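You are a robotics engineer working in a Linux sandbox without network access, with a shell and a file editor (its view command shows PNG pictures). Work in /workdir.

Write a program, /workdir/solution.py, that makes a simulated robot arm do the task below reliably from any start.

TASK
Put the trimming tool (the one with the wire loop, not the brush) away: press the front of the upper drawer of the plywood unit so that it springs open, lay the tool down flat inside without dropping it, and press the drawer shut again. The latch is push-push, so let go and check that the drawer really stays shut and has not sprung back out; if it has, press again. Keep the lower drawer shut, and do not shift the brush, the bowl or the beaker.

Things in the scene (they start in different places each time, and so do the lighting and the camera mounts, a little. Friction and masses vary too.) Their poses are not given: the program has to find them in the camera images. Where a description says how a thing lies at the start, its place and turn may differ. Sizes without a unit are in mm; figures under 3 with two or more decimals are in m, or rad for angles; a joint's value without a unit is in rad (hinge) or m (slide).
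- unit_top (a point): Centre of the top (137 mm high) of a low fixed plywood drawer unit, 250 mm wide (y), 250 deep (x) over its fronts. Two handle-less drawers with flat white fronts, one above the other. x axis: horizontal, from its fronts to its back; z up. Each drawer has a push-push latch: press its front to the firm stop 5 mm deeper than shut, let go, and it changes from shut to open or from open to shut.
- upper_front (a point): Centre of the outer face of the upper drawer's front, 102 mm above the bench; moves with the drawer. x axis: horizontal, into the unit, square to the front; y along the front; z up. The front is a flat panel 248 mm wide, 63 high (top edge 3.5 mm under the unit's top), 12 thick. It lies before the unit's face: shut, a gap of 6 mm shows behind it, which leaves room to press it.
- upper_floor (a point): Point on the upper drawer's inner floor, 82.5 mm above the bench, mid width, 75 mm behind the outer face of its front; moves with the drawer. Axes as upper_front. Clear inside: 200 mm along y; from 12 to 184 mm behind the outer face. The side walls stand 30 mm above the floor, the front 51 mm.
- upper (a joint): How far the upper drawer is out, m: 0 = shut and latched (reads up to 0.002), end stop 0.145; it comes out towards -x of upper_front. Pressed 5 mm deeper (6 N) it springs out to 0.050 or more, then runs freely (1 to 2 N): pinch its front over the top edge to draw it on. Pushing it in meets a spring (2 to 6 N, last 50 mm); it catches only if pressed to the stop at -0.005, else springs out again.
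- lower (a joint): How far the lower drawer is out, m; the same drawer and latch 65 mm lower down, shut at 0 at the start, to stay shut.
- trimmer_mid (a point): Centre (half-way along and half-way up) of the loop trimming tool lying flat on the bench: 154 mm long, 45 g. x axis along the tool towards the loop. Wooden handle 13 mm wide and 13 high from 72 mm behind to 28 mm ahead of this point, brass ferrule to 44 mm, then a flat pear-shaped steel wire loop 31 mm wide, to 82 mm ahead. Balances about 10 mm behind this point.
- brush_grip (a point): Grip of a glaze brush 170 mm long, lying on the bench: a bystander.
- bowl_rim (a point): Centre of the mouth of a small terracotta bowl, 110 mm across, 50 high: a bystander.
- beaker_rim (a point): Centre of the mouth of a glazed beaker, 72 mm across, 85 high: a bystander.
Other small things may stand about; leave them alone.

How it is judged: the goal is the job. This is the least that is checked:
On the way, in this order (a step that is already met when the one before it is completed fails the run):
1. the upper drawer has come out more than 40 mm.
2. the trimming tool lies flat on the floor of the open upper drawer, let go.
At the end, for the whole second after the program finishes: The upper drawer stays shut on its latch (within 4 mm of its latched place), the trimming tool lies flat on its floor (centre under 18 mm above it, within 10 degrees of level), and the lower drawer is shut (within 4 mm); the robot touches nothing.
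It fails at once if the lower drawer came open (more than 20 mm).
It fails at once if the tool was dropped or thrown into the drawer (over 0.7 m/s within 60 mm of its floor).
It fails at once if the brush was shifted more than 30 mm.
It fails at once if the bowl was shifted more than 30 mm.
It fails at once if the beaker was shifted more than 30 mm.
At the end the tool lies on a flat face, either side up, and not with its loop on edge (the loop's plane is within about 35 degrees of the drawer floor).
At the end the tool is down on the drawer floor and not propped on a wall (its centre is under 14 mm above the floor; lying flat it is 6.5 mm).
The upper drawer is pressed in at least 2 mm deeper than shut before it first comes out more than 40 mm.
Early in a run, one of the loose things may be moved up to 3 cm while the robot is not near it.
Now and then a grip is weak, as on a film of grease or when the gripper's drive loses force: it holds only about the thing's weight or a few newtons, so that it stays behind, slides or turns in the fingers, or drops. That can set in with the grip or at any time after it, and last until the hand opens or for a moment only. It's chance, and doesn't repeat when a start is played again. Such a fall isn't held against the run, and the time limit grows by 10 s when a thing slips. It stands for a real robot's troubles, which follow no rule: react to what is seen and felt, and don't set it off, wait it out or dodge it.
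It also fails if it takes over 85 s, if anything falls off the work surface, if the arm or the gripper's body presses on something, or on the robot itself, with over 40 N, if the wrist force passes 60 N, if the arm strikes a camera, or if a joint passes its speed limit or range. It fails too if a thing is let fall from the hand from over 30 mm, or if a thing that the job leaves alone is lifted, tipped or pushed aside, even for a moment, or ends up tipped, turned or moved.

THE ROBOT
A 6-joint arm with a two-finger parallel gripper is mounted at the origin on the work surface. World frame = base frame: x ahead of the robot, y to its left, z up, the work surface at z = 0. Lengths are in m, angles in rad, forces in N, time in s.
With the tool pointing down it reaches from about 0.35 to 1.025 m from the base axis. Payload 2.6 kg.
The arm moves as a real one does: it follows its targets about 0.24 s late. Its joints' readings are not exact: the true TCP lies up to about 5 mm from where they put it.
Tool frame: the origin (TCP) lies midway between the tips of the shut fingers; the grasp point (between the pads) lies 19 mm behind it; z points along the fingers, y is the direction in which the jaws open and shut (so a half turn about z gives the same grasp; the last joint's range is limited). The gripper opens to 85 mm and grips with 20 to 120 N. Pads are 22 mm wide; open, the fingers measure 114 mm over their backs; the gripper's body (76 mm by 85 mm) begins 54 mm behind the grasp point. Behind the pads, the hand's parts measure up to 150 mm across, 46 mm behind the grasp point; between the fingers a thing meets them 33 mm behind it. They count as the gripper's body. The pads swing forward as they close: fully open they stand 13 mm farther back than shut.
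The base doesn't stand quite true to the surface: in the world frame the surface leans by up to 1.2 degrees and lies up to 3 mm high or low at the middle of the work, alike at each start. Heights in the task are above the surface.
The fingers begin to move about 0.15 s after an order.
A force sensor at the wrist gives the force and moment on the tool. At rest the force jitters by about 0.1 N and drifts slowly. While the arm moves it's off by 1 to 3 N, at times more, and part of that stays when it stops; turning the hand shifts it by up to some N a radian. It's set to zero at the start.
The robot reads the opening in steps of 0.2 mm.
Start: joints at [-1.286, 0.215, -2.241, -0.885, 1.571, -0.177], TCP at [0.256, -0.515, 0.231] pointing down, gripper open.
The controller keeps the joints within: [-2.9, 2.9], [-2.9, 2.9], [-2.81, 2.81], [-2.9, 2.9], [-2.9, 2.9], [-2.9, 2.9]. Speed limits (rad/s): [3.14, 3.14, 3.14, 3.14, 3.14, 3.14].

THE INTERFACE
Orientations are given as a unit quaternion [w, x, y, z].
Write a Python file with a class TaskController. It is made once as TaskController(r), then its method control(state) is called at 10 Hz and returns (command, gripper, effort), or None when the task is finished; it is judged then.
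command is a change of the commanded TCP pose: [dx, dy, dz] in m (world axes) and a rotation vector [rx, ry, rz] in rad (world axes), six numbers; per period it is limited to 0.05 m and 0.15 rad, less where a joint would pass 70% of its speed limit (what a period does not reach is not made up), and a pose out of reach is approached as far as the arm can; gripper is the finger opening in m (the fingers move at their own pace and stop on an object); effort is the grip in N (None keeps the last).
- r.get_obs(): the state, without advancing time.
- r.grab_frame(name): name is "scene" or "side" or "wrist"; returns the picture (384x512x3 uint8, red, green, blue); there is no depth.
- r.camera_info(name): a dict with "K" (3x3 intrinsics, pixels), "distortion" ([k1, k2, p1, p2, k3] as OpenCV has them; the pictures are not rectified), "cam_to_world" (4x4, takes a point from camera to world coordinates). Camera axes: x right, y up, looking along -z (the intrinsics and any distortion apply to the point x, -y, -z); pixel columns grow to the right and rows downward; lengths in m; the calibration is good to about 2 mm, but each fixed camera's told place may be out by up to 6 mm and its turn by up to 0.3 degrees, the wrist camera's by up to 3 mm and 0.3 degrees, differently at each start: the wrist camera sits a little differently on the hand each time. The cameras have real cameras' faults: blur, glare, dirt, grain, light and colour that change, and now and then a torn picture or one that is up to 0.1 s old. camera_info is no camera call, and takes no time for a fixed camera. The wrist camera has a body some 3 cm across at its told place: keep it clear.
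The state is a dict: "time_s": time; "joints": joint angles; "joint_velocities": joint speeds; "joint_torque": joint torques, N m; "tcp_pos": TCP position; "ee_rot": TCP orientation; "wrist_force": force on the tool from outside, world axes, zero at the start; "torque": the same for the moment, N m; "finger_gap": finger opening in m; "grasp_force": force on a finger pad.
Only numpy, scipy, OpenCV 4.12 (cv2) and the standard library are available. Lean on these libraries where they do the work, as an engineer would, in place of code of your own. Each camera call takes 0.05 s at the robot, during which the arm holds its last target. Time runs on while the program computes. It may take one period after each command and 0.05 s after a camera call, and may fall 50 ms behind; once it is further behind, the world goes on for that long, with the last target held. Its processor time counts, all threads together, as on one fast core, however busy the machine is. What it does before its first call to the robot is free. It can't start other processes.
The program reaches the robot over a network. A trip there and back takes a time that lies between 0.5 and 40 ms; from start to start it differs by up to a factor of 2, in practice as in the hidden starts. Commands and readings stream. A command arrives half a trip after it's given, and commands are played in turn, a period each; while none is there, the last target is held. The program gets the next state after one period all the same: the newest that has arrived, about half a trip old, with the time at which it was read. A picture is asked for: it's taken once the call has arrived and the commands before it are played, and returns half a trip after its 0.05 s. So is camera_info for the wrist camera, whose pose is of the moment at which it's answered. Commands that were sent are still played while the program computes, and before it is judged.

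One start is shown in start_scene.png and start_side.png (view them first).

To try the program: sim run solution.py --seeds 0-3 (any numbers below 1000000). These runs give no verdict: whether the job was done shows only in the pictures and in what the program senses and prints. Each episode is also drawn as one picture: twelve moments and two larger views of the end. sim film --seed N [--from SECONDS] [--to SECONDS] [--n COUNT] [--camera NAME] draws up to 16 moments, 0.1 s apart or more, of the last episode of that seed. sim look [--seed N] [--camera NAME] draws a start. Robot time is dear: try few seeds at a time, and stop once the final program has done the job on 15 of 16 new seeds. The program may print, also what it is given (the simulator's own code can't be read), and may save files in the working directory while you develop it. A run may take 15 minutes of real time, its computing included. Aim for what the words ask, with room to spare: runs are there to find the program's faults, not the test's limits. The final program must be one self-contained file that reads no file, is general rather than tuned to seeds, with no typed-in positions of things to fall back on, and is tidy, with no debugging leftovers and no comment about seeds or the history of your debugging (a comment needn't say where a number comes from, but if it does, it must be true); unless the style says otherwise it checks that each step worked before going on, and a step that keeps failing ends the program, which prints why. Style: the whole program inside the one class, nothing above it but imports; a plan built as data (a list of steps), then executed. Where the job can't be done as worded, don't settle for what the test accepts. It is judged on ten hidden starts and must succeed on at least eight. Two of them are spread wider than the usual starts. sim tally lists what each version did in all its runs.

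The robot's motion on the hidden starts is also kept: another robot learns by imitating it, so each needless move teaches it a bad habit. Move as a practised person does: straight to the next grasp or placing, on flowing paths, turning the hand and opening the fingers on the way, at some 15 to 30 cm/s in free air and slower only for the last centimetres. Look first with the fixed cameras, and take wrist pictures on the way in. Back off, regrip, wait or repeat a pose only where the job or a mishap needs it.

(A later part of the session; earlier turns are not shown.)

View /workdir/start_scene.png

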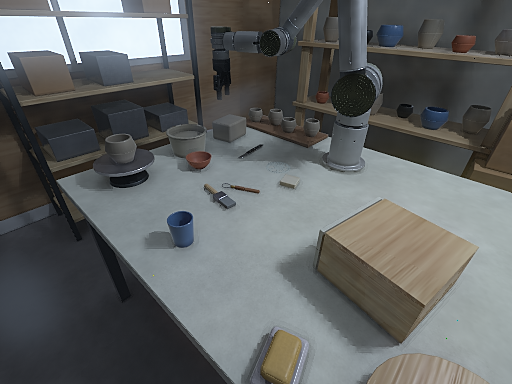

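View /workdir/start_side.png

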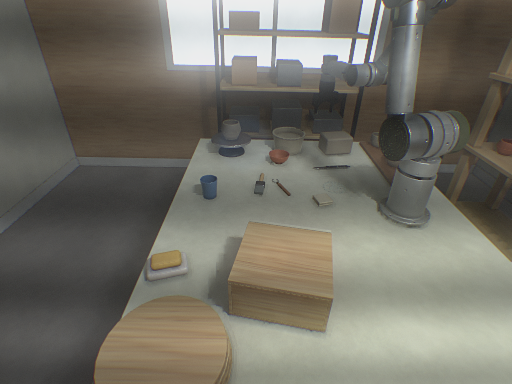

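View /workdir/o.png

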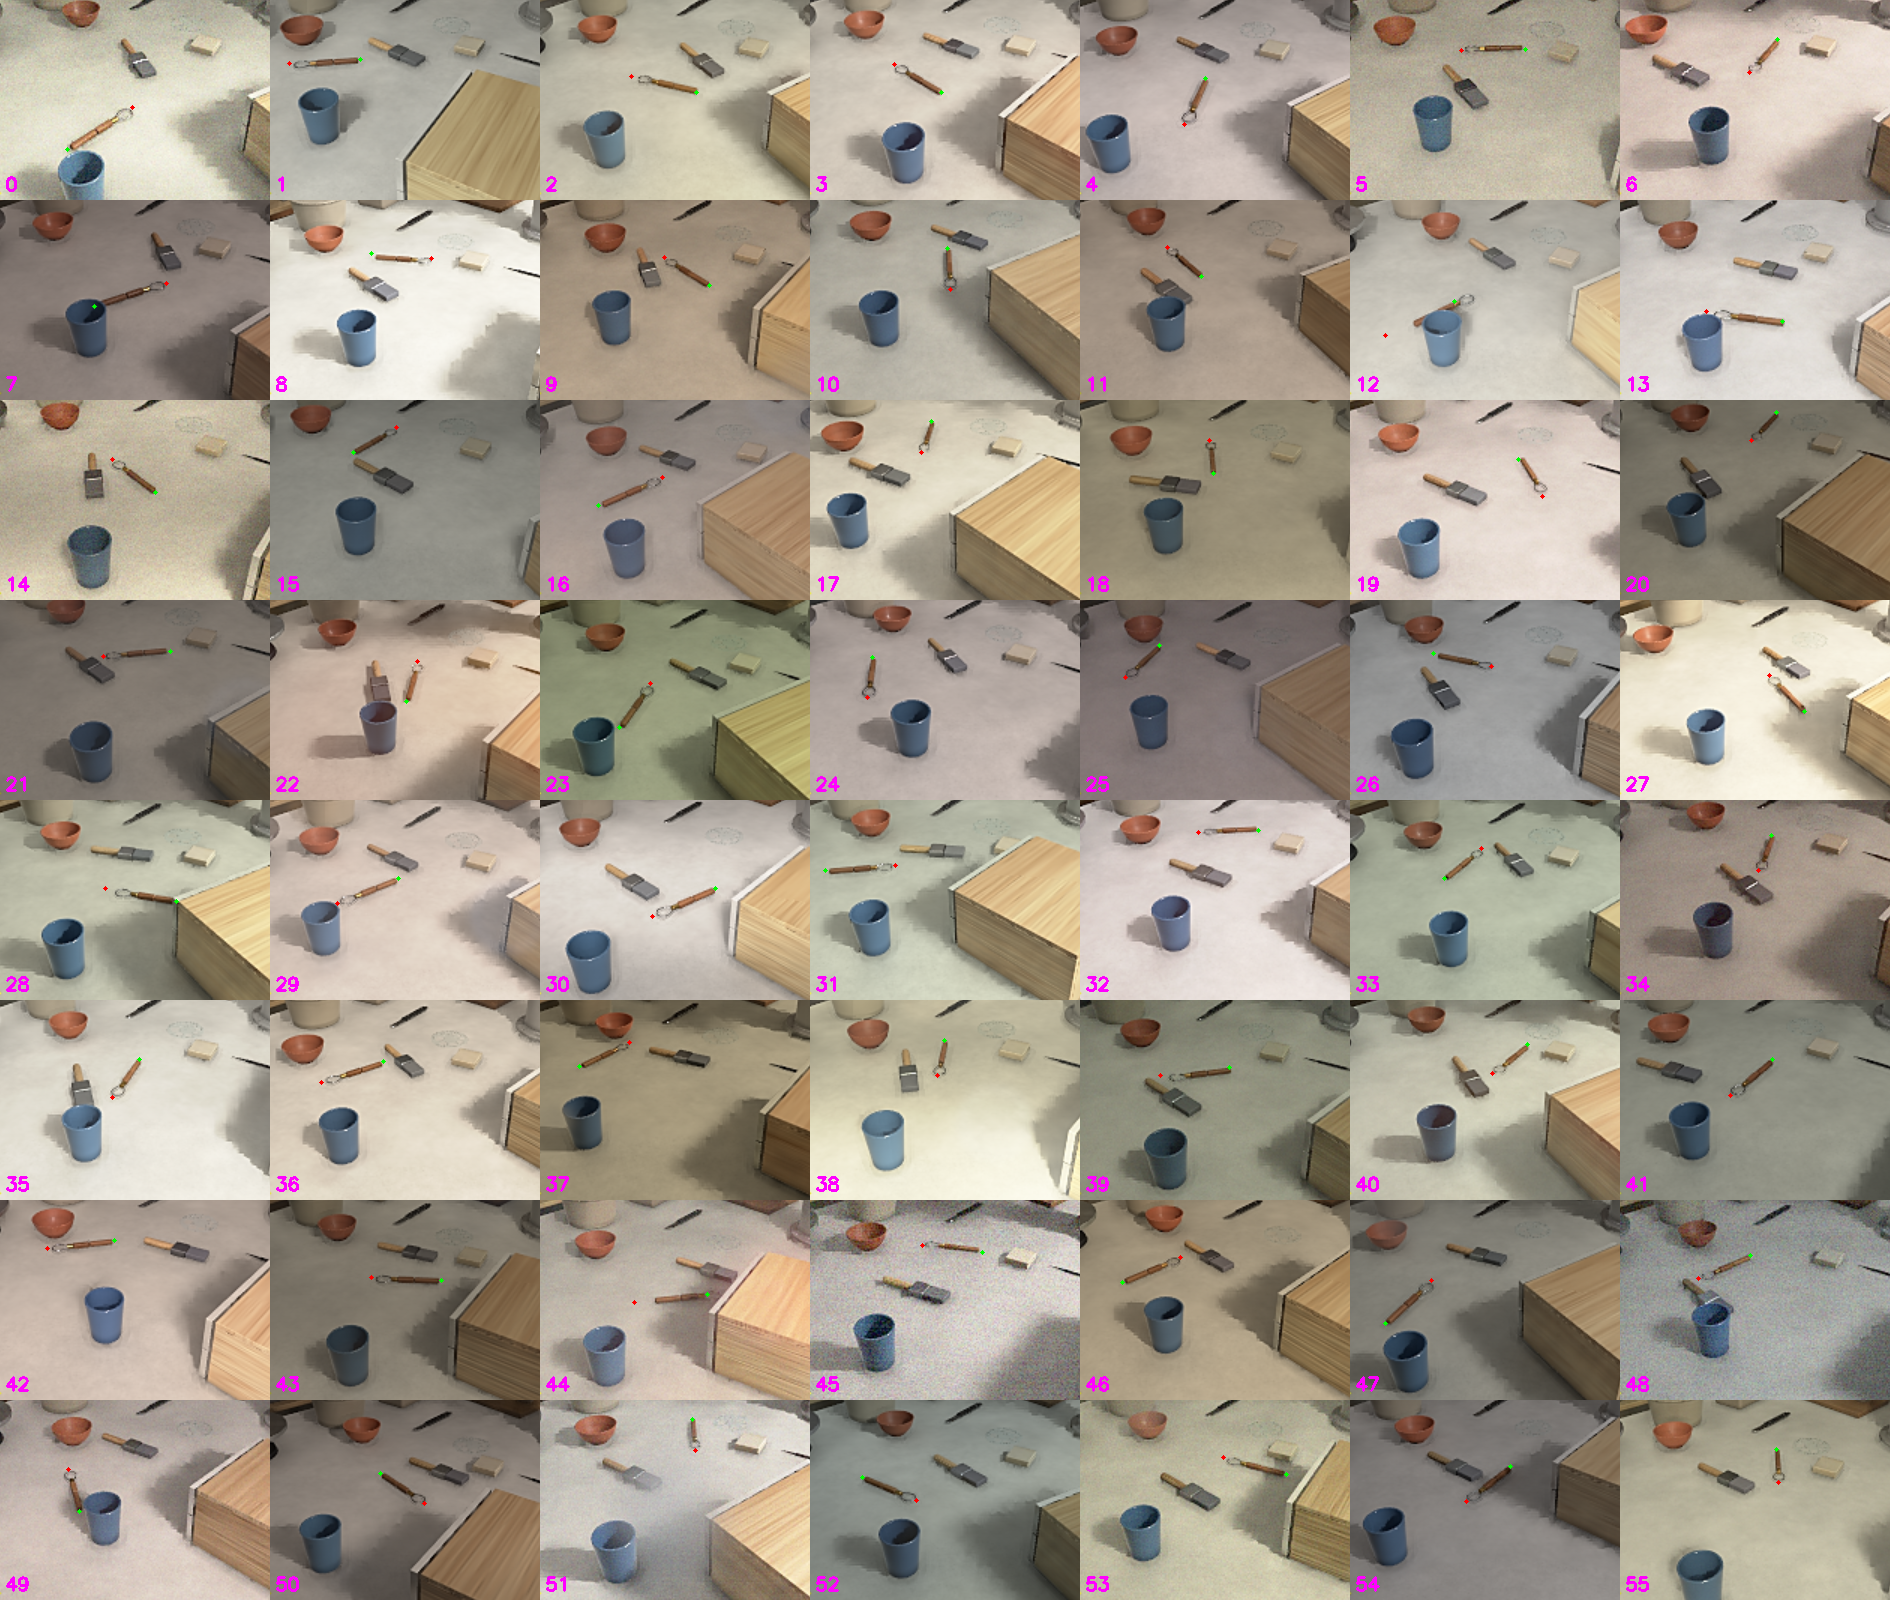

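```bash
cd /workdir; cat > edit1.py <<'E'
s=open('solution.py').read()
def between(a,b,new):
    global s
    i=s.index(a); j=s.index(b,i); s=s[:i]+new+s[j:]
def rep(a,b):
    global s
    assert s.count(a)==1,a
    s=s.replace(a,b)
between('    DRAWN_OUT = ','    # The arm\'s response','''    HALF_FRONT, HALF_INSIDE, FACE, INSIDE_BACK = 0.124, 0.100, 0.018, 0.184
    SPRUNG, ENOUGH_OUT, DRAWN_OUT = 0.050, 0.118, 0.132     # the hand fits in from ENOUGH_OUT on
    PRESS_Z, PINCH_Z, CLEAR_Z, CARRY_Z = 0.112, 0.117, 0.153, 0.165

    # The tool, along its axis from its centre towards the loop.
    BUTT, BALANCE, TIP, HANDLE = -0.072, -0.010, 0.082, 0.013

    # The hand.
    FINGER = 0.0125             # thickness of a fingertip
    OPEN_FRONT, OPEN_TOOL, OPEN_RELEASE = 0.042, 0.038, 0.030
    # Half length and half width of the knuckles, the body, and the camera or held tool.
    FOOTPRINT = ((0.022, 0.075), (0.040, 0.045), (0.094, 0.022))
    SPEED, ACCELERATION, TURN_RATE = 0.27, 0.6, 1.1
    TOUCH_FORCE, STOP_FORCE, BUMP_FORCE = 2.5, 11.5, 18.0
''')
between('        self.plan = [','        self.routine = None','''        self.plan = [
            # name, action, tries, whether it is needed (None: always)
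            ("survey", self.survey, 3, None),
            ("press open", self.press_open, 4, None),
            ("find tool", self.search_tool, 4, lambda: self.tool is None),
            ("draw out", self.draw_out, 3, lambda: self.out < self.ENOUGH_OUT <= self.room()),
            ("make room", self.make_room, 2, lambda: self.out > self.room() + 0.008),
            ("pick tool", self.pick_tool, 5, None),
            ("hook out", self.hook_out, 4, lambda: self.out < self.ENOUGH_OUT - 0.005),
            ("lay tool in", self.lay_tool_in, 5, None),
            ("press shut", self.press_shut, 4, None),
        ]
        self.template_points, self.trimmer_template, self.brush_template = self.templates()
''')
rep("for name, _, _ in self.plan","for name, *_ in self.plan")
rep("name, action, tries = self.plan[index]","name, action, tries, needed = self.plan[index]")
rep('''                yield from action()
                index += 1
''','''                jump = (yield from action()) if needed is None or needed() else None
                index = names.index(jump) if jump else index + 1
''')
rep("and raise Failed on a mishap.","and raise Failed on a mishap;\n    one may return the name of the step to go on with.")
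between('    def survey(','    # ------------------------------------------------------------------ motion','''    def survey(self):
        """Find the unit and the tool with the fixed cameras."""
        views = [self.look(name) for name in ("scene", "side")]
        self.find_unit(views)
        self.out = 0.0
        self.tool = self.find_tool(views, 0.0)
        self.opening = 0.0
        yield

    def press_open(self):
        """Press the shut front, give way as it springs out and rise above it."""
        yield from self.press()
        path = [self.at(-self.SPRUNG - 0.016, self.PRESS_Z), self.at(-self.SPRUNG + 0.004, self.CLEAR_Z)]
        yield from self.glide(path, speed=0.16)
        self.in_contact = False
        yield from self.wait_for(lambda: self.local(self.position)[2] > self.FRONT_TOP - 0.008)
        self.opening = self.OPEN_FRONT
        yield
        views = [self.look(name) for name in ("scene", "wrist")]
        self.out = self.measure_out(views[1])
        if self.out < 0.035:
            raise self.Failed("the drawer has not sprung open")
        if self.tool is not None:
            self.tool = self.find_tool(views, 0.0, near=self.tool["centre"], least=0.75) or self.tool

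    def search_tool(self):
        """Look for a lost tool on the bench, in the drawer and on the unit."""
        yield from self.glide([self.above(self.goal, 0.10 if self.local(self.goal)[0] < -0.25 else 0.18)])
        yield from self.wait(3)
        views = [self.look(name) for name in ("scene", "side", "wrist")]
        found = [self.find_tool(views, level) for level in (0.0, self.FLOOR, self.CARCASS[-1, 2])]
        self.tool = max(filter(None, found), key=lambda tool: tool["score"], default=None)
        if self.tool is None:
            yield from self.glide([self.above(self.goal, 0.2), self.at(-self.out - 0.05, 0.28)], self.unit_yaw)
            raise self.Failed("the tool is nowhere to be seen")
        if self.stowed():
            return "press shut"

    def draw_out(self):
        """Pinch the front over its top edge and draw the drawer on."""
        middle = self.FRONT_THICK / 2
        self.opening = self.OPEN_FRONT
        yield from self.glide(self.route(self.at(middle - self.out, self.PINCH_Z), self.CLEAR_Z - 0.005),
                              self.unit_yaw, speed=0.15)
        self.opening, self.effort = 0.0, 20.0
        yield from self.wait_for(lambda: self.gap < self.FRONT_THICK + 0.012)
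        self.in_contact = True
        out = min(self.DRAWN_OUT, self.room())
        yield from self.glide([self.at(middle - out, self.PINCH_Z)], speed=0.16)
        yield from self.wait(1)
        pinched = abs(self.gap - self.FRONT_THICK) < 0.005
        self.opening = self.OPEN_TOOL
        yield from self.wait(2)
        self.out, self.in_contact = out, False
        if not pinched:
            yield from self.glide([self.above(self.goal, self.CLEAR_Z)])
            yield from self.wait(3)
            self.out = self.measure_out(self.look("wrist"))
            raise self.Failed("the fingers missed the front", "press open" if self.out < 0.035 else None)

    def make_room(self):
        """Push the drawer back as far as its spring allows, to uncover a tool that lies close to it."""
        if self.room() < self.SPRUNG - 0.012:
            raise self.Failed("the tool lies too close to the unit to be gripped", "find tool")
        out = max(self.room() - 0.005, self.SPRUNG)
        if out < self.out - 0.005:
            yield from self.approach_front(0.06)
            yield from self.glide([self.at(-out - self.FINGER, self.PRESS_Z)], speed=0.15)
            yield from self.glide([self.at(-out - self.FINGER - 0.012, self.CLEAR_Z)])
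            self.out = out

    def pick_tool(self):
        """Come down over the tool, feel for what it lies on and grip it where it balances."""
        self.opening = self.OPEN_TOOL
        grip, yaw = self.grip_pose()
        hover = grip + 0.07 * self.UP
        if np.linalg.norm((grip - self.goal)[:2]) < 0.03:
            yield from self.glide([hover], yaw, end_speed=0.05)
        else:
            yield from self.glide(self.route(hover, self.CLEAR_Z), yaw, end_speed=0.1, straight=(0.04, 0.07))
        self.tool = self.find_tool([self.look("wrist")], self.tool["level"], near=self.tool["centre"])
        if self.tool is None:
            raise self.Failed("the tool is not where it was", "find tool")
        if self.out > max(self.room(), self.SPRUNG) + 0.008:
            raise self.Failed("the drawer is in the way", "make room")
        grip, yaw = self.grip_pose()
        yield from self.glide([grip + 0.035 * self.UP, grip + 0.008 * self.UP], yaw, speed=0.15,
                              end_speed=0.014, straight=(0.0, 0.02))
        yield from self.touch_down(grip[2] - 0.015)
        support = self.position[2]
        self.goal[2] = support + 0.003
        self.opening, self.effort = 0.0, 40.0
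        yield from self.wait_for(lambda: self.state["grasp_force"] > 10 or self.gap < 0.005)
        self.in_contact = False
        self.underside = self.position[2] - support
        self.loop_side = np.sign(self.heading(self.yaw) @ self.heading(self.tool["yaw"]))
        if not abs(self.gap - self.HANDLE) < 0.004:
            self.lose_tool("the fingers missed the handle")

    def hook_out(self):
        """With the tool in hand, dip the fingers behind the front and draw the drawer on."""
        yield from self.carry(self.route(self.in_drawer(self.PINCH_Z), self.CARRY_Z), end_speed=0.0)
        pulled = self.in_drawer(self.PINCH_Z)
        pulled += (self.FRONT_THICK - self.DRAWN_OUT + self.FINGER + self.gap / 2
                   - self.local(pulled)[0]) * self.inward
        yield from self.glide([pulled], speed=0.12)
        self.out = self.DRAWN_OUT

    def lay_tool_in(self):
        """Set the tool down in the middle of the drawer's open floor, let go and see that it lies there."""
        rest = self.in_drawer(self.FLOOR + self.underside)
        over = rest + 0.009 * self.UP
        hooked = self.inside(self.goal) and self.local(self.goal)[2] > self.FLOOR + 0.02
        path = [self.in_drawer(self.PINCH_Z), over] if hooked else self.route(over, self.CARRY_Z)
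        yield from self.carry(path, end_speed=0.014)
        yield from self.touch_down(rest[2] - 0.015)
        self.goal[2] = self.position[2]
        self.opening = self.OPEN_RELEASE
        yield from self.wait_for(lambda: self.gap > self.HANDLE + 0.003)
        self.in_contact = False
        yield from self.glide([self.above(self.goal, self.CLEAR_Z)], end_speed=0.1)
        self.tool = self.find_tool([self.look("wrist")], self.FLOOR, near=rest)
        if not self.stowed():
            self.lose_tool("the tool is not seen lying on the drawer's floor")

    def press_shut(self):
        """Push the drawer home, let go and see that it stays there."""
        yield from self.press()
        yield from self.glide([self.at(-0.05, self.PRESS_Z), self.at(-0.075, self.CLEAR_Z)], speed=0.16)
        self.in_contact = False
        yield from self.wait(5)
        self.out = self.measure_out(self.look("wrist"))
        if self.out > 0.015:
            raise self.Failed("the drawer has sprung back out")

    # ------------------------------------------------------------------ parts of steps

    def approach_front(self, end_speed):
        """Bring the shut fingers to just before the upper front, moving towards it."""
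        touch = -self.out - self.FINGER
        x, _, z = self.local(self.goal)
        if x < touch - 0.1 and z > self.PRESS_Z:
            path = [self.at(touch - 0.07, self.PRESS_Z + 0.008)]
        else:
            path = self.route(self.at(touch - 0.025, self.PRESS_Z), self.CLEAR_Z)
        self.opening = 0.0
        yield from self.glide(path + [self.at(touch - 0.012, self.PRESS_Z)], self.unit_yaw,
                              end_speed=end_speed, straight=(0.0, 0.06))

    def press(self):
        """Push the upper front to its firm stop with the back of the shut fingers."""
        is_open = self.out > 0.02
        stop = self.LATCH_TRAVEL - self.FINGER if is_open else np.inf
        yield from self.approach_front(0.06 if is_open else 0.02)
        unloaded = self.force.copy()
        if is_open:
            for _ in self.glide([self.at(stop - 0.008, self.PRESS_Z)], speed=0.15, end_speed=0.02):
                yield
        self.in_contact = True
        while (push := (unloaded - self.force) @ self.inward) < self.STOP_FORCE:
            x = self.local(self.goal)[0]
            if stop == np.inf and push > self.TOUCH_FORCE:
                stop = self.local(self.position)[0] + self.LATCH_TRAVEL
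            if x > 0.025:
                break
            self.goal += self.inward * self.PERIOD * (0.02 if x < stop + 0.003 else 0.007)
            yield
        self.speed = 0.0
        # The stop is a better mark of where the unit stands than any picture.
        miss = self.local(self.position)[0] + self.FINGER - self.LATCH_TRAVEL
        if abs(miss) < 0.02 and not is_open:
            self.origin += miss * self.inward

    def touch_down(self, lowest):
        """Creep down until something is felt under the hand."""
        unloaded = self.force[2]
        while self.force[2] - unloaded < self.TOUCH_FORCE and self.goal[2] > lowest:
            self.goal[2] -= 0.014 * self.PERIOD
            yield
        self.speed = 0.0
        self.in_contact = True

    def carry(self, path, end_speed):
        """Move with the tool, turning it parallel to the front, and notice if it leaves the fingers."""
        for _ in self.glide(path, self.unit_yaw, end_speed=end_speed, straight=(0.09, 0.07)):
            yield
            if self.gap < 0.006:
                self.lose_tool("the tool has slipped from the fingers")

    def lose_tool(self, why):
        self.tool, self.opening = None, self.OPEN_TOOL
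        raise self.Failed(why, "find tool")

    # ------------------------------------------------------------------ geometry

    def grip_pose(self):
        """The point under the tool's balance, and the hand's yaw nearest to the drawer's."""
        point = self.tool["centre"] + self.BALANCE * self.heading(self.tool["yaw"]) - self.HANDLE / 2 * self.UP
        turn = (self.tool["yaw"] - self.unit_yaw + np.pi / 2) % np.pi - np.pi / 2
        return point, self.unit_yaw + turn

    def room(self):
        """How far the drawer may be out while the hand grips the tool and lifts it."""
        if self.tool["level"] > 0:
            return np.inf
        grip, yaw = self.grip_pose()
        spread = np.linspace(-1, 1, 15)
        points = np.vstack([self.grid(a * spread, b * spread, 0.0).reshape(-1, 3) for a, b in self.FOOTPRINT])
        x, y, _ = self.local(grip + Rotation.from_euler("z", yaw).apply(points)).T
        margin = 0.015
        return np.min(-x[np.abs(y) < self.HALF_FRONT + margin], initial=np.inf) - margin

    def in_drawer(self, z):
        """Where the TCP must be to hold the tool over the middle of the drawer's opening."""
        middle = self.at((self.FRONT_THICK - self.out + self.FACE) / 2, z)
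        return middle + self.heading(self.unit_yaw) * self.loop_side * self.BALANCE

    def inside(self, point):
        """Whether a point is between the upper drawer's walls."""
        x, y, _ = self.local(point)
        return self.FRONT_THICK < x + self.out < self.INSIDE_BACK and abs(y) < self.HALF_INSIDE

    def stowed(self):
        """Whether the tool was seen on the drawer's floor with neither end over a wall."""
        return self.tool is not None and self.tool["level"] == self.FLOOR and all(
            self.inside(self.tool["centre"] + 0.95 * end * self.heading(self.tool["yaw"]))
            for end in (self.BUTT, self.TIP))

    def level_under(self, point):
        """The height of what a thing over this point would lie on."""
        x, y, _ = self.local(point)
        if abs(y) > self.HALF_FRONT or not -self.out < x < self.CARCASS[:, 0].max():
            return 0.0
        return self.FLOOR if x < self.FACE else self.CARCASS[-1, 2]

    def route(self, target, height):
        """Waypoints to `target`: up, across at `height` or more, and down."""
        return [self.above(self.goal, height), self.above(target, height), target]

    def above(self, point, height):
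        return np.r_[point[:2], max(point[2], self.origin[2] + height)]

    def at(self, x, z):
        """A point in the unit's middle plane, in the world."""
        return self.origin + x * self.inward + z * self.UP

    def local(self, points):
        """World points in the unit's frame."""
        return (points - self.origin) @ np.column_stack([self.inward, np.cross(self.UP, self.inward), self.UP])

    @staticmethod
    def heading(yaw):
        return np.array([np.cos(yaw), np.sin(yaw), 0.0])

    @staticmethod
    def grid(xs, ys, z):
        x, y = np.meshgrid(xs, ys)
        return np.stack([x, y, np.full_like(x, z)], -1)

''')
between('    def glide(','        corners = [self.goal','''    def glide(self, waypoints, yaw=None, speed=SPEED, end_speed=0.0, straight=(0.0, 0.0)):
        """Move along the waypoints with rounded corners and stop short if the hand bumps into something.

        The hand turns to `yaw` on the way, but not within the `straight` distances of the two ends.
        """
        rounding = 0.05
''')
rep("share = np.clip((s / s[-1] - 0.1) / 0.7, 0, 1)","lead, tail = np.minimum(straight, 0.4 * s[-1])\n        share = np.clip((s - lead) / (s[-1] - lead - tail), 0, 1)")
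between("            yield s[-1] - np.interp","    def wait(self",'''            yield
            if not self.in_contact and np.linalg.norm(self.force) > self.BUMP_FORCE:
                self.goal = self.position + 0.005 * self.force / np.linalg.norm(self.force)
                yield from self.wait(4)
                raise self.Failed("the hand has bumped into something")

''')
i=s.index('    def wait_for'); j=s.index('    @staticmethod\n    def heading',i); k=s.index('    # ------------------------------------------------------------------ seeing')
s=s[:j]+s[k:]
i=s.rindex('    @staticmethod\n    def grid'); j=s.index('    def carcass'); s=s[:i]+s[j:]
rep('''            for _ in self.glide([self.at(stop - 0.008, self.PRESS_Z)], speed=0.15, end_speed=0.02):
                yield
''','''            yield from self.glide([self.at(stop - 0.008, self.PRESS_Z)], speed=0.15, end_speed=0.02)
''')
between('    @classmethod\n    def tool_template','        cos, sin = np.cos','''    @classmethod
    def templates(cls):
        """Points round a tool in its own frame, and how the channels there differ from the
        background for the trimming tool and for the brush."""
        trimmer, brush = np.zeros((2, 100, 380, 3), np.float32)     # 0.5 mm a pixel

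        def pixels(outline):
            return np.round((np.array(outline) + [90, 25]) * 2).astype(np.int32)

        half = [(44, 4), (58, 13), (68, 15), (78, 10), (82, 0)]
        cv2.polylines(trimmer, [pixels(half + [(x, -y) for x, y in half[::-1]])], False, (0, 0, -0.7), 4)
        cv2.rectangle(trimmer, *pixels([(28, -5), (44, 5)]), (0.7, 0.2, -0.2), -1)
        cv2.rectangle(trimmer, *pixels([(-72, -7), (28, 7)]), (0.7, 0.4, -0.7), -1)
        cv2.rectangle(brush, *pixels([(-78, -8), (0, 8)]), (0.6, 0.25, -0.25), -1)
        cv2.rectangle(brush, *pixels([(0, -19), (90, 19)]), (-0.1, 0, -0.7), -1)
        points = cls.grid((np.arange(76) + 0.5) * 0.0025 - 0.09, (np.arange(20) + 0.5) * 0.0025 - 0.025, 0.0)
        shrunk = [cv2.resize(cv2.GaussianBlur(picture, (0, 0), 3), (76, 20), interpolation=cv2.INTER_AREA)
                  for picture in (trimmer, brush)]
        return [array.reshape(-1, 3) for array in (points, *shrunk)]

    def match(self, view, template, poses):
        """Correlation of a template with the view for each pose (x, y, z, yaw), over what is in sight."""
''')
rep("values * gains, self.template * gains","values * gains, template * gains")
rep("seen @ self.template[:, 0] / self.template[:, 0].sum()","seen @ np.abs(template[:, 0]) / np.abs(template[:, 0]).sum()")
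rep("> view[\"bench_warmth\"] - 0.2","> view[\"bench_warmth\"] - 0.25")
s=s[:s.index('    def fit_tool')]+'''    def fit_template(self, view, template, pose):
        """The best score and pose on the line through `pose`, either way round."""
        slides = np.arange(-0.06, 0.061, 0.008)[:, None] * np.r_[self.heading(pose[3]), 0]
        fits = []
        for start in (pose, pose + [0, 0, 0, np.pi]):
            scores = self.match(view, template, start + slides)
            start = start + slides[scores.argmax()]
            for size in (0.004, 0.002, 0.002, 0.001, 0.001) if scores.max() > 0.35 else ():
                moves = size * np.array([np.r_[self.heading(start[3]), 0],
                                         np.r_[self.heading(start[3] + np.pi / 2) / 2, 0], [0, 0, 0, 12]])
                scores = self.match(view, template, start + np.vstack([np.zeros(4), moves, -moves]))
                better = np.maximum(scores[1:4], scores[4:]) > scores[0]
                start = start + (np.sign(scores[1:4] - scores[4:]) * better) @ moves
            fits.append((scores.max(), start))
        return max(fits, key=lambda fit: fit[0])

    def find_tool(self, views, level, near=None, least=0.6):
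        """The trimming tool lying `level` above the bench, anywhere or near a point; None if not seen."""
        z = self.origin[2] + level + self.HANDLE / 2
        step = 0.0025
        if near is None:
            area = self.grid(np.arange(0.25, 0.95, step), np.arange(-0.55, 0.55, step), z)
        else:
            area = self.grid(*(c + np.arange(-0.15, 0.15, step) for c in near[:2]), z)
        best = None
        self.fits = []
        for view in views:
            values, seen = self.sample(view, area)
            if not seen.any():
                continue
            view["bench_warmth"] = np.percentile(values[seen][:, 0], 25)
            # Candidates are reddish bars about as wide as a handle.
            red = cv2.GaussianBlur(values[..., 0] / 2 + values[..., 1], (0, 0), 1.0)
            bars = cv2.morphologyEx(red, cv2.MORPH_TOPHAT, np.ones((13, 13), np.uint8)) * seen
            threshold = max(0.12, 0.4 * np.partition(bars, -150, axis=None)[-150])
            _, labels, stats, _ = cv2.connectedComponentsWithStats((bars > threshold).astype(np.uint8))
            for label in 1 + np.flatnonzero(stats[1:, cv2.CC_STAT_AREA] > 40):
                blob = area[labels == label]
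                spread, axes = np.linalg.eigh(np.cov(blob[:, :2].T))
                width, length = np.sqrt(12 * np.abs(spread))
                guess = np.r_[blob.mean(0), np.arctan2(axes[1, 1], axes[0, 1])]
                if not (0.03 < length < 0.17 and 0.006 < width < 0.03):
                    continue
                if level > 0 and self.level_under(guess[:3]) != level:
                    continue
                score, pose = self.fit_template(view, self.trimmer_template, guess)
                self.fits.append((round(float(score),2), round(float(self.fit_template(view, self.brush_template, guess)[0]),2))) if self.DEBUG else 0
                if score > least and score > self.fit_template(view, self.brush_template, guess)[0]:
                    least, best = score, {"centre": pose[:3], "yaw": pose[3], "level": level, "score": score}
        return best
    DEBUG = False
'''
open('solution.py','w').write(s)
E
python3 edit1.py; cat > t1.py <<'E'
from util import *
from solution import TaskController as T
c=T(None); c.DEBUG=True
for i in range(60):
    d=load(i)
    vs=[dict(d[n+'_i'],image=c.channels(d[n][0])) for n in ('scene','side')]
    c.find_unit(vs); out=[]
    for v in vs:
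        r=c.find_tool([v],0); out.append(sorted(c.fits)[::-1][:2])
    c.tool=c.find_tool(vs,0)
    print(i,out,round(c.room(),3) if c.tool else None)
E
python3 t1.py
cat > dbg.py <<'E'

import pickle as _pk
_Base=TaskController
class TaskController(_Base):
    def __init__(s,r):
        super().__init__(r); s.LOG=[]; s.PICS=[]; s.cur=''
        s.plan=[(n,s._wrap(n,a),*x) for n,a,*x in s.plan]
    def _wrap(s,n,a):
        def f():
            s.cur=n; print(f'{s.time:.1f} > {n} out={getattr(s,"out",0):.3f}'); return (yield from a())
        return f
    def channels(s,p): s._raw=p; return _Base.channels(p)
    def look(s,n):
        v=super().look(n); s.PICS.append((s.time,s.cur,n,s._raw,{k:x for k,x in v.items() if k!='image'}))
        if n=='scene' and not hasattr(s,'tag'): s.tag='%.4f_%.4f'%tuple(v['cam_to_world'][:2,3]); print('TAG',s.tag)
        return v
    def find_tool(s,views,level,**k):
        t=super().find_tool(views,level,**k)
        print('   tool',level,None if t is None else (t['centre'].round(4).tolist(),round(float(np.degrees(t['yaw'])),1),round(float(t['score']),2),s.local(t['centre']).round(3).tolist())); return t
    def touch_down(s,lo):
        yield from super().touch_down(lo); print(f'   touch at {(s.position[2]-lo-.015)*1e3:.1f} mm vs expected; pos',s.position.round(4),'z0',s.origin[2].round(4))
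    def press(s):
        o=s.origin.copy(); yield from super().press(); print('   stop at',(s.local(s.position)*1e3).round(1),'shift',((s.origin-o)@s.inward*1e3).round(1))
    def measure_out(s,v):
        o=super().measure_out(v); print(f'   out {o:.3f}'); return o
    def control(s,st):
        try: c=super().control(st)
        except Exception:
            import traceback; print(traceback.format_exc()); c=None
        s.LOG.append((st,s.cur,s.goal.copy(),s.yaw,s.droop.copy(),s.opening))
        if c is None:
            _pk.dump(dict(log=s.LOG,pics=s.PICS,origin=s.origin,inward=s.inward,unit_yaw=s.unit_yaw,mount=s.wrist_mount),open(f'/workdir/data/run_{s.tag}.pkl','wb'))
        return c
E
cat > go.sh <<'E'
#!/bin/bash
cd /workdir; cat solution.py dbg.py $2 > dev.py; sim run dev.py --seeds $1 > last.txt; grep -v TAG last.txt
python3 - <<'P'
import re,os
for b in re.split(r'(?m)^(?=seed \d+:)',open('last.txt').read()):
    m=re.match(r'seed (\d+):.*?TAG (\S+)',b,re.S)
    if m and os.path.exists(f'data/run_{m[2]}.pkl'): os.rename(f'data/run_{m[2]}.pkl',f'data/run{m[1]}.pkl')
P
E
chmod +x go.sh; ./go.sh 0-1
```

```text
0 [[(0.9, 0.65), (0.67, 0.78)], [(0.84, 0.63), (0.67, 0.87)]] inf
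1 [[(0.84, 0.57), (0.53, 0.77)], [(0.82, 0.55), (0.61, 0.84)]] 0.292
2 [[(0.89, 0.64), (0.63, 0.79)], [(0.92, 0.63), (0.68, 0.86)]] 0.16
3 [[(0.9, 0.59), (0.52, 0.75)], [(0.87, 0.59), (0.61, 0.8)]] 0.179
4 [[(0.92, 0.62), (0.58, 0.78)], [(0.86, 0.6), (0.66, 0.79)]] 0.171
5 [[(0.78, 0.54), (0.6, 0.82)], [(0.83, 0.56), (0.63, 0.79)]] 0.381
6 [[(0.91, 0.66), (0.55, 0.72)], [(0.82, 0.59), (0.67, 0.78)]] 0.314
7 [[(0.8, 0.72), (0.65, 0.8)], [(0.84, 0.56), (0.66, 0.85)]] 0.211
8 [[(0.82, 0.54), (0.6, 0.76)], [(0.84, 0.54), (0.61, 0.84)]] 0.422
9 [[(0.91, 0.63), (0.66, 0.83)], [(0.89, 0.6), (0.62, 0.79)]] 0.148
10 [[(0.89, 0.71), (0.54, 0.77)], [(0.58, 0.54), (0.57, 0.81)]] 0.096
11 [[(0.91, 0.61), (0.65, 0.84)], [(0.9, 0.6), (0.72, 0.83)]] 0.285
12 [[(0.56, 0.8), (0.5, 0.43)], [(0.75, 0.69), (0.63, 0.83)]] inf
13 [[(0.88, 0.64), (0.54, 0.77)], [(0.91, 0.62), (0.65, 0.84)]] 0.131
14 [[(0.91, 0.57), (0.66, 0.85)], [(0.88, 0.55), (0.58, 0.81)]] 0.226
15 [[(0.88, 0.61), (0.55, 0.81)], [(0.71, 0.5), (0.51, 0.69)]] 0.439
16 [[(0.86, 0.62), (0.51, 0.76)], [(0.8, 0.58), (0.62, 0.82)]] 0.16
17 [[(0.9, 0.57), (0.55, 0.78)], [(0.83, 0.53), (0.64, 0.77)]] 0.302
18 [[(0.9, 0.61), (0.46, 0.73)], [(0.86, 0.6), (0.53, 0.8)]] 0.371
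19 [[(0.9, 0.61), (0.61, 0.78)], [(0.91, 0.63), (0.64, 0.84)]] 0.252
20 [[(0.91, 0.6), (0.63, 0.76)], [(0.79, 0.54), (0.61, 0.84)]] inf
21 [[(0.82, 0.56), (0.57, 0.8)], [(0.84, 0.6), (0.63, 0.82)]] 0.275
22 [[(0.92, 0.62), (0.62, 0.5)], [(0.87, 0.59), (0.53, 0.79)]] 0.215
23 [[(0.93, 0.69), (0.54, 0.74)], [(0.83, 0.59), (0.61, 0.8)]] 0.151
24 [[(0.9, 0.63), (0.6, 0.76)], [(0.85, 0.61), (0.64, 0.83)]] 0.464
25 [[(0.89, 0.61), (0.5, 0.75)], [(0.78, 0.52), (0.55, 0.8)]] 0.31
26 [[(0.86, 0.58), (0.62, 0.85)], [(0.89, 0.62), (0.6, 0.85)]] 0.314
27 [[(0.87, 0.67), (0.63, 0.75)], [(0.7, 0.83), (0.64, 0.57)]] 0.077
28 [[(0.76, 0.56), (0.49, 0.52)], [(0.5, 0.76), (0.48, 0.47)]] 0.076
29 [[(0.83, 0.63), (0.56, 0.76)], [(0.8, 0.55), (0.66, 0.82)]] 0.292
30 [[(0.9, 0.64), (0.62, 0.83)], [(0.63, 0.84), (0.49, 0.44)]] 0.06
31 [[(0.84, 0.55), (0.47, 0.71)], [(0.83, 0.55), (0.58, 0.79)]] 0.261
32 [[(0.8, 0.57), (0.56, 0.74)], [(0.82, 0.6), (0.61, 0.82)]] 0.317
33 [[(0.9, 0.64), (0.64, 0.77)], [(0.78, 0.56), (0.67, 0.85)]] 0.348
34 [[(0.91, 0.62), (0.61, 0.72)], [(0.85, 0.62), (0.6, 0.84)]] 0.321
35 [[(0.92, 0.64), (0.62, 0.85)], [(0.84, 0.59), (0.54, 0.81)]] 0.297
36 [[(0.84, 0.65), (0.57, 0.82)], [(0.81, 0.64), (0.62, 0.83)]] 0.338
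37 [[(0.83, 0.63), (0.53, 0.49)], [(0.75, 0.54), (0.61, 0.8)]] 0.434
38 [[(0.9, 0.59), (0.64, 0.86)], [(0.86, 0.57), (0.57, 0.8)]] 0.351
39 [[(0.83, 0.55), (0.56, 0.76)], [(0.85, 0.56), (0.57, 0.83)]] 0.285
40 [[(0.91, 0.62), (0.65, 0.7)], [(0.81, 0.52), (0.56, 0.85)]] 0.206
41 [[(0.93, 0.64), (0.56, 0.78)], [(0.83, 0.57), (0.64, 0.83)]] 0.317
42 [[(0.79, 0.58), (0.45, 0.72)], [(0.75, 0.58), (0.55, 0.76)]] 0.371
43 [[(0.84, 0.57), (0.49, 0.76)], [(0.78, 0.65), (0.55, 0.8)]] 0.105
44 [[(0.71, 0.55), (0.52, 0.58)], [(0.59, 0.66), (0.23, 0.17)]] 0.054
45 [[(0.78, 0.56), (0.5, 0.41)], [(0.85, 0.58), (0.56, 0.8)]] 0.397
46 [[(0.84, 0.59), (0.54, 0.78)], [(0.76, 0.52), (0.6, 0.82)]] 0.29
47 [[(0.9, 0.65), (0.55, 0.74)], [(0.8, 0.57), (0.66, 0.82)]] inf
48 [[(0.83, 0.6), (0.58, 0.65)], [(0.75, 0.54), (0.66, 0.84)]] 0.459
49 [[(0.87, 0.66), (0.53, 0.77)], [(0.74, 0.78), (0.61, 0.83)]] 0.208
50 [[(0.9, 0.59), (0.55, 0.76)], [(0.87, 0.57), (0.61, 0.83)]] 0.237
51 [[(0.86, 0.62), (0.55, 0.66)], [(0.88, 0.62), (0.59, 0.82)]] 0.294
52 [[(0.91, 0.6), (0.56, 0.75)], [(0.89, 0.58), (0.67, 0.85)]] inf
53 [[(0.81, 0.64), (0.6, 0.78)], [(0.66, 0.84), (0.52, 0.58)]] 0.046
54 [[(0.87, 0.56), (0.57, 0.74)], [(0.65, 0.82), (0.54, 0.46)]] 0.081
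55 [[(0.9, 0.6), (0.57, 0.78)], [(0.86, 0.54), (0.6, 0.8)]] 0.368
56 [[(0.92, 0.6), (0.61, 0.8)], [(0.84, 0.58), (0.67, 0.84)]] 0.154
57 [[(0.89, 0.61), (0.58, 0.82)], [(0.77, 0.53), (0.66, 0.85)]] 0.457
58 [[(0.9, 0.59), (0.66, 0.86)], [(0.73, 0.48), (0.63, 0.79)]] 0.394
59 [[(0.85, 0.6), (0.59, 0.71)], [(0.9, 0.62), (0.51, 0.69)]] 0.201
seed 0: ran (29.22 s, 0.9 s of it while the program computed)
  peaks (forces smoothed over 0.04 s; joint_speed as a share of its limit): {'wrist_N': 45.03, 'joint_speed': 0.23}
  printed:
    0.0 > survey out=0.000
       tool 0.0 ([0.7046, -0.0285, 0.0051], 179.2, 0.89, [-0.18, -0.326, 0.006])
    0.5 > press open out=0.000
       stop at [ -7.5  -2.8 112.1] shift -0.9
       out 0.052
       tool 0.0 ([0.7073, -0.0452, 0.0051], 179.8, 0.9, [-0.195, -0.333, 0.006])
    6.1 > draw out out=0.052
    8.1 > pick tool out=0.132
       tool 0.0 ([0.7101, -0.0441, 0.0051], -179.8, 0.86, [-0.193, -0.336, 0.006])
       touch at -1.4 mm vs expected; pos [ 0.7213 -0.0432 -0.0028] z0 -0.0014
    12.1 s, pick tool: the fingers missed the handle
    12.1 > find tool out=0.132
    12.6 s, find tool: the hand has bumped into something
    12.6 > find tool out=0.132
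       tool 0.0 ([0.7066, -0.0458, 0.0051], 179.8, 0.9, [-0.196, -0.333, 0.006])
       tool 0.0825 None
       tool 0.137 None
    14.3 > pick tool out=0.132
       tool 0.0 ([0.7102, -0.0439, 0.0051], 179.9, 0.87, [-0.193, -0.336, 0.006])
       touch at -1.5 mm vs expected; pos [ 0.7205 -0.0429 -0.0029] z0 -0.0014
    17.2 s, pick tool: the fingers missed the handle
    17.2 > find tool out=0.132
    17.7 s, find tool: the hand has bumped into something
    17.7 > find tool out=0.132
       tool 0.0 ([0.7072, -0.0453, 0.0051], 179.2, 0.9, [-0.195, -0.333, 0.006])
       tool 0.0825 None
       tool 0.137 None
    19.4 > pick tool out=0.132
       tool 0.0 ([0.7101, -0.0441, 0.0051], 180.0, 0.87, [-0.193, -0.336, 0.006])
       touch at -1.5 mm vs expected; pos [ 0.7203 -0.0449 -0.0029] z0 -0.0014
    22.3 s, pick tool: the fingers missed the handle
    22.3 > find tool out=0.132
    22.8 s, find tool: the hand has bumped into something
    22.8 > find tool out=0.132
       tool 0.0 ([0.7073, -0.0454, 0.0051], 179.2, 0.9, [-0.195, -0.333, 0.006])
       tool 0.0825 None
       tool 0.137 None
    24.5 > pick tool out=0.132
       tool 0.0 ([0.71, -0.0441, 0.0051], 179.9, 0.87, [-0.193, -0.335, 0.006])
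       touch at -1.5 mm vs expected; pos [ 0.7203 -0.044  -0.0029] z0 -0.0014
    27.4 s, pick tool: the fingers missed the handle
    27.4 > find tool out=0.132
    27.9 s, find tool: the hand has bumped into something
    Giving up: 'find tool' failed 4 times.
seed 1: ran (26.32 s, 0.79 s of it while the program computed)
  peaks (forces smoothed over 0.04 s; joint_speed as a share of its limit): {'wrist_N': 45.06, 'joint_speed': 0.23}
  printed:
    0.0 > survey out=0.000
       tool 0.0 ([0.6064, -0.2843, 0.0023], 318.1, 0.84, [-0.376, 0.167, 0.007])
    0.4 > press open out=0.000
       stop at [ -7.5  -1.8 110.4] shift -0.3
       out 0.049
       tool 0.0 ([0.6294, -0.2948, 0.0023], 317.5, 0.83, [-0.391, 0.147, 0.007])
    6.5 > draw out out=0.049
    8.5 > pick tool out=0.132
       tool 0.0 ([0.6255, -0.2897, 0.0023], 319.7, 0.88, [-0.385, 0.149, 0.006])
       touch at 1.1 mm vs expected; pos [ 0.6186 -0.2825 -0.0031] z0 -0.0042
    12.2 s, pick tool: the fingers missed the handle
    12.2 > find tool out=0.132
    12.7 s, find tool: the hand has bumped into something
    12.7 > find tool out=0.132
       tool 0.0 ([0.625, -0.2894, 0.0023], 319.4, 0.87, [-0.385, 0.15, 0.006])
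       tool 0.0825 None
       tool 0.137 None
    14.1 > pick tool out=0.132
       tool 0.0 ([0.625, -0.2894, 0.0023], 319.3, 0.87, [-0.385, 0.15, 0.006])
       touch at 1.1 mm vs expected; pos [ 0.618  -0.2823 -0.0031] z0 -0.0042
    16.3 s, pick tool: the fingers missed the handle
    16.3 > find tool out=0.132
    16.8 s, find tool: the hand has bumped into something
    16.8 > find tool out=0.132
       tool 0.0 ([0.6255, -0.2892, 0.0023], 319.6, 0.88, [-0.385, 0.149, 0.006])
       tool 0.0825 None
       tool 0.137 None
    18.2 > pick tool out=0.132
       tool 0.0 ([0.6257, -0.2893, 0.0023], 319.5, 0.88, [-0.385, 0.149, 0.006])
       touch at 1.1 mm vs expected; pos [ 0.6182 -0.2832 -0.0031] z0 -0.0042
    20.4 s, pick tool: the fingers missed the handle
    20.4 > find tool out=0.132
    20.9 s, find tool: the hand has bumped into something
    20.9 > find tool out=0.132
       tool 0.0 ([0.6252, -0.2892, 0.0023], 319.3, 0.88, [-0.385, 0.15, 0.006])
       tool 0.0825 None
       tool 0.137 None
    22.3 > pick tool out=0.132
       tool 0.0 ([0.6256, -0.2891, 0.0023], 319.4, 0.87, [-0.385, 0.149, 0.006])
       touch at 1.1 mm vs expected; pos [ 0.6182 -0.2829 -0.0031] z0 -0.0042
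    24.5 s, pick tool: the fingers missed the handle
    24.5 > find tool out=0.132
    25.0 s, find tool: the hand has bumped into something
    Giving up: 'find tool' failed 4 times.
seed 0 drawn, picture: /workdir/pics/film_68_0.png
seed 1 drawn, picture: /workdir/pics/film_68_1.png
2 run
```

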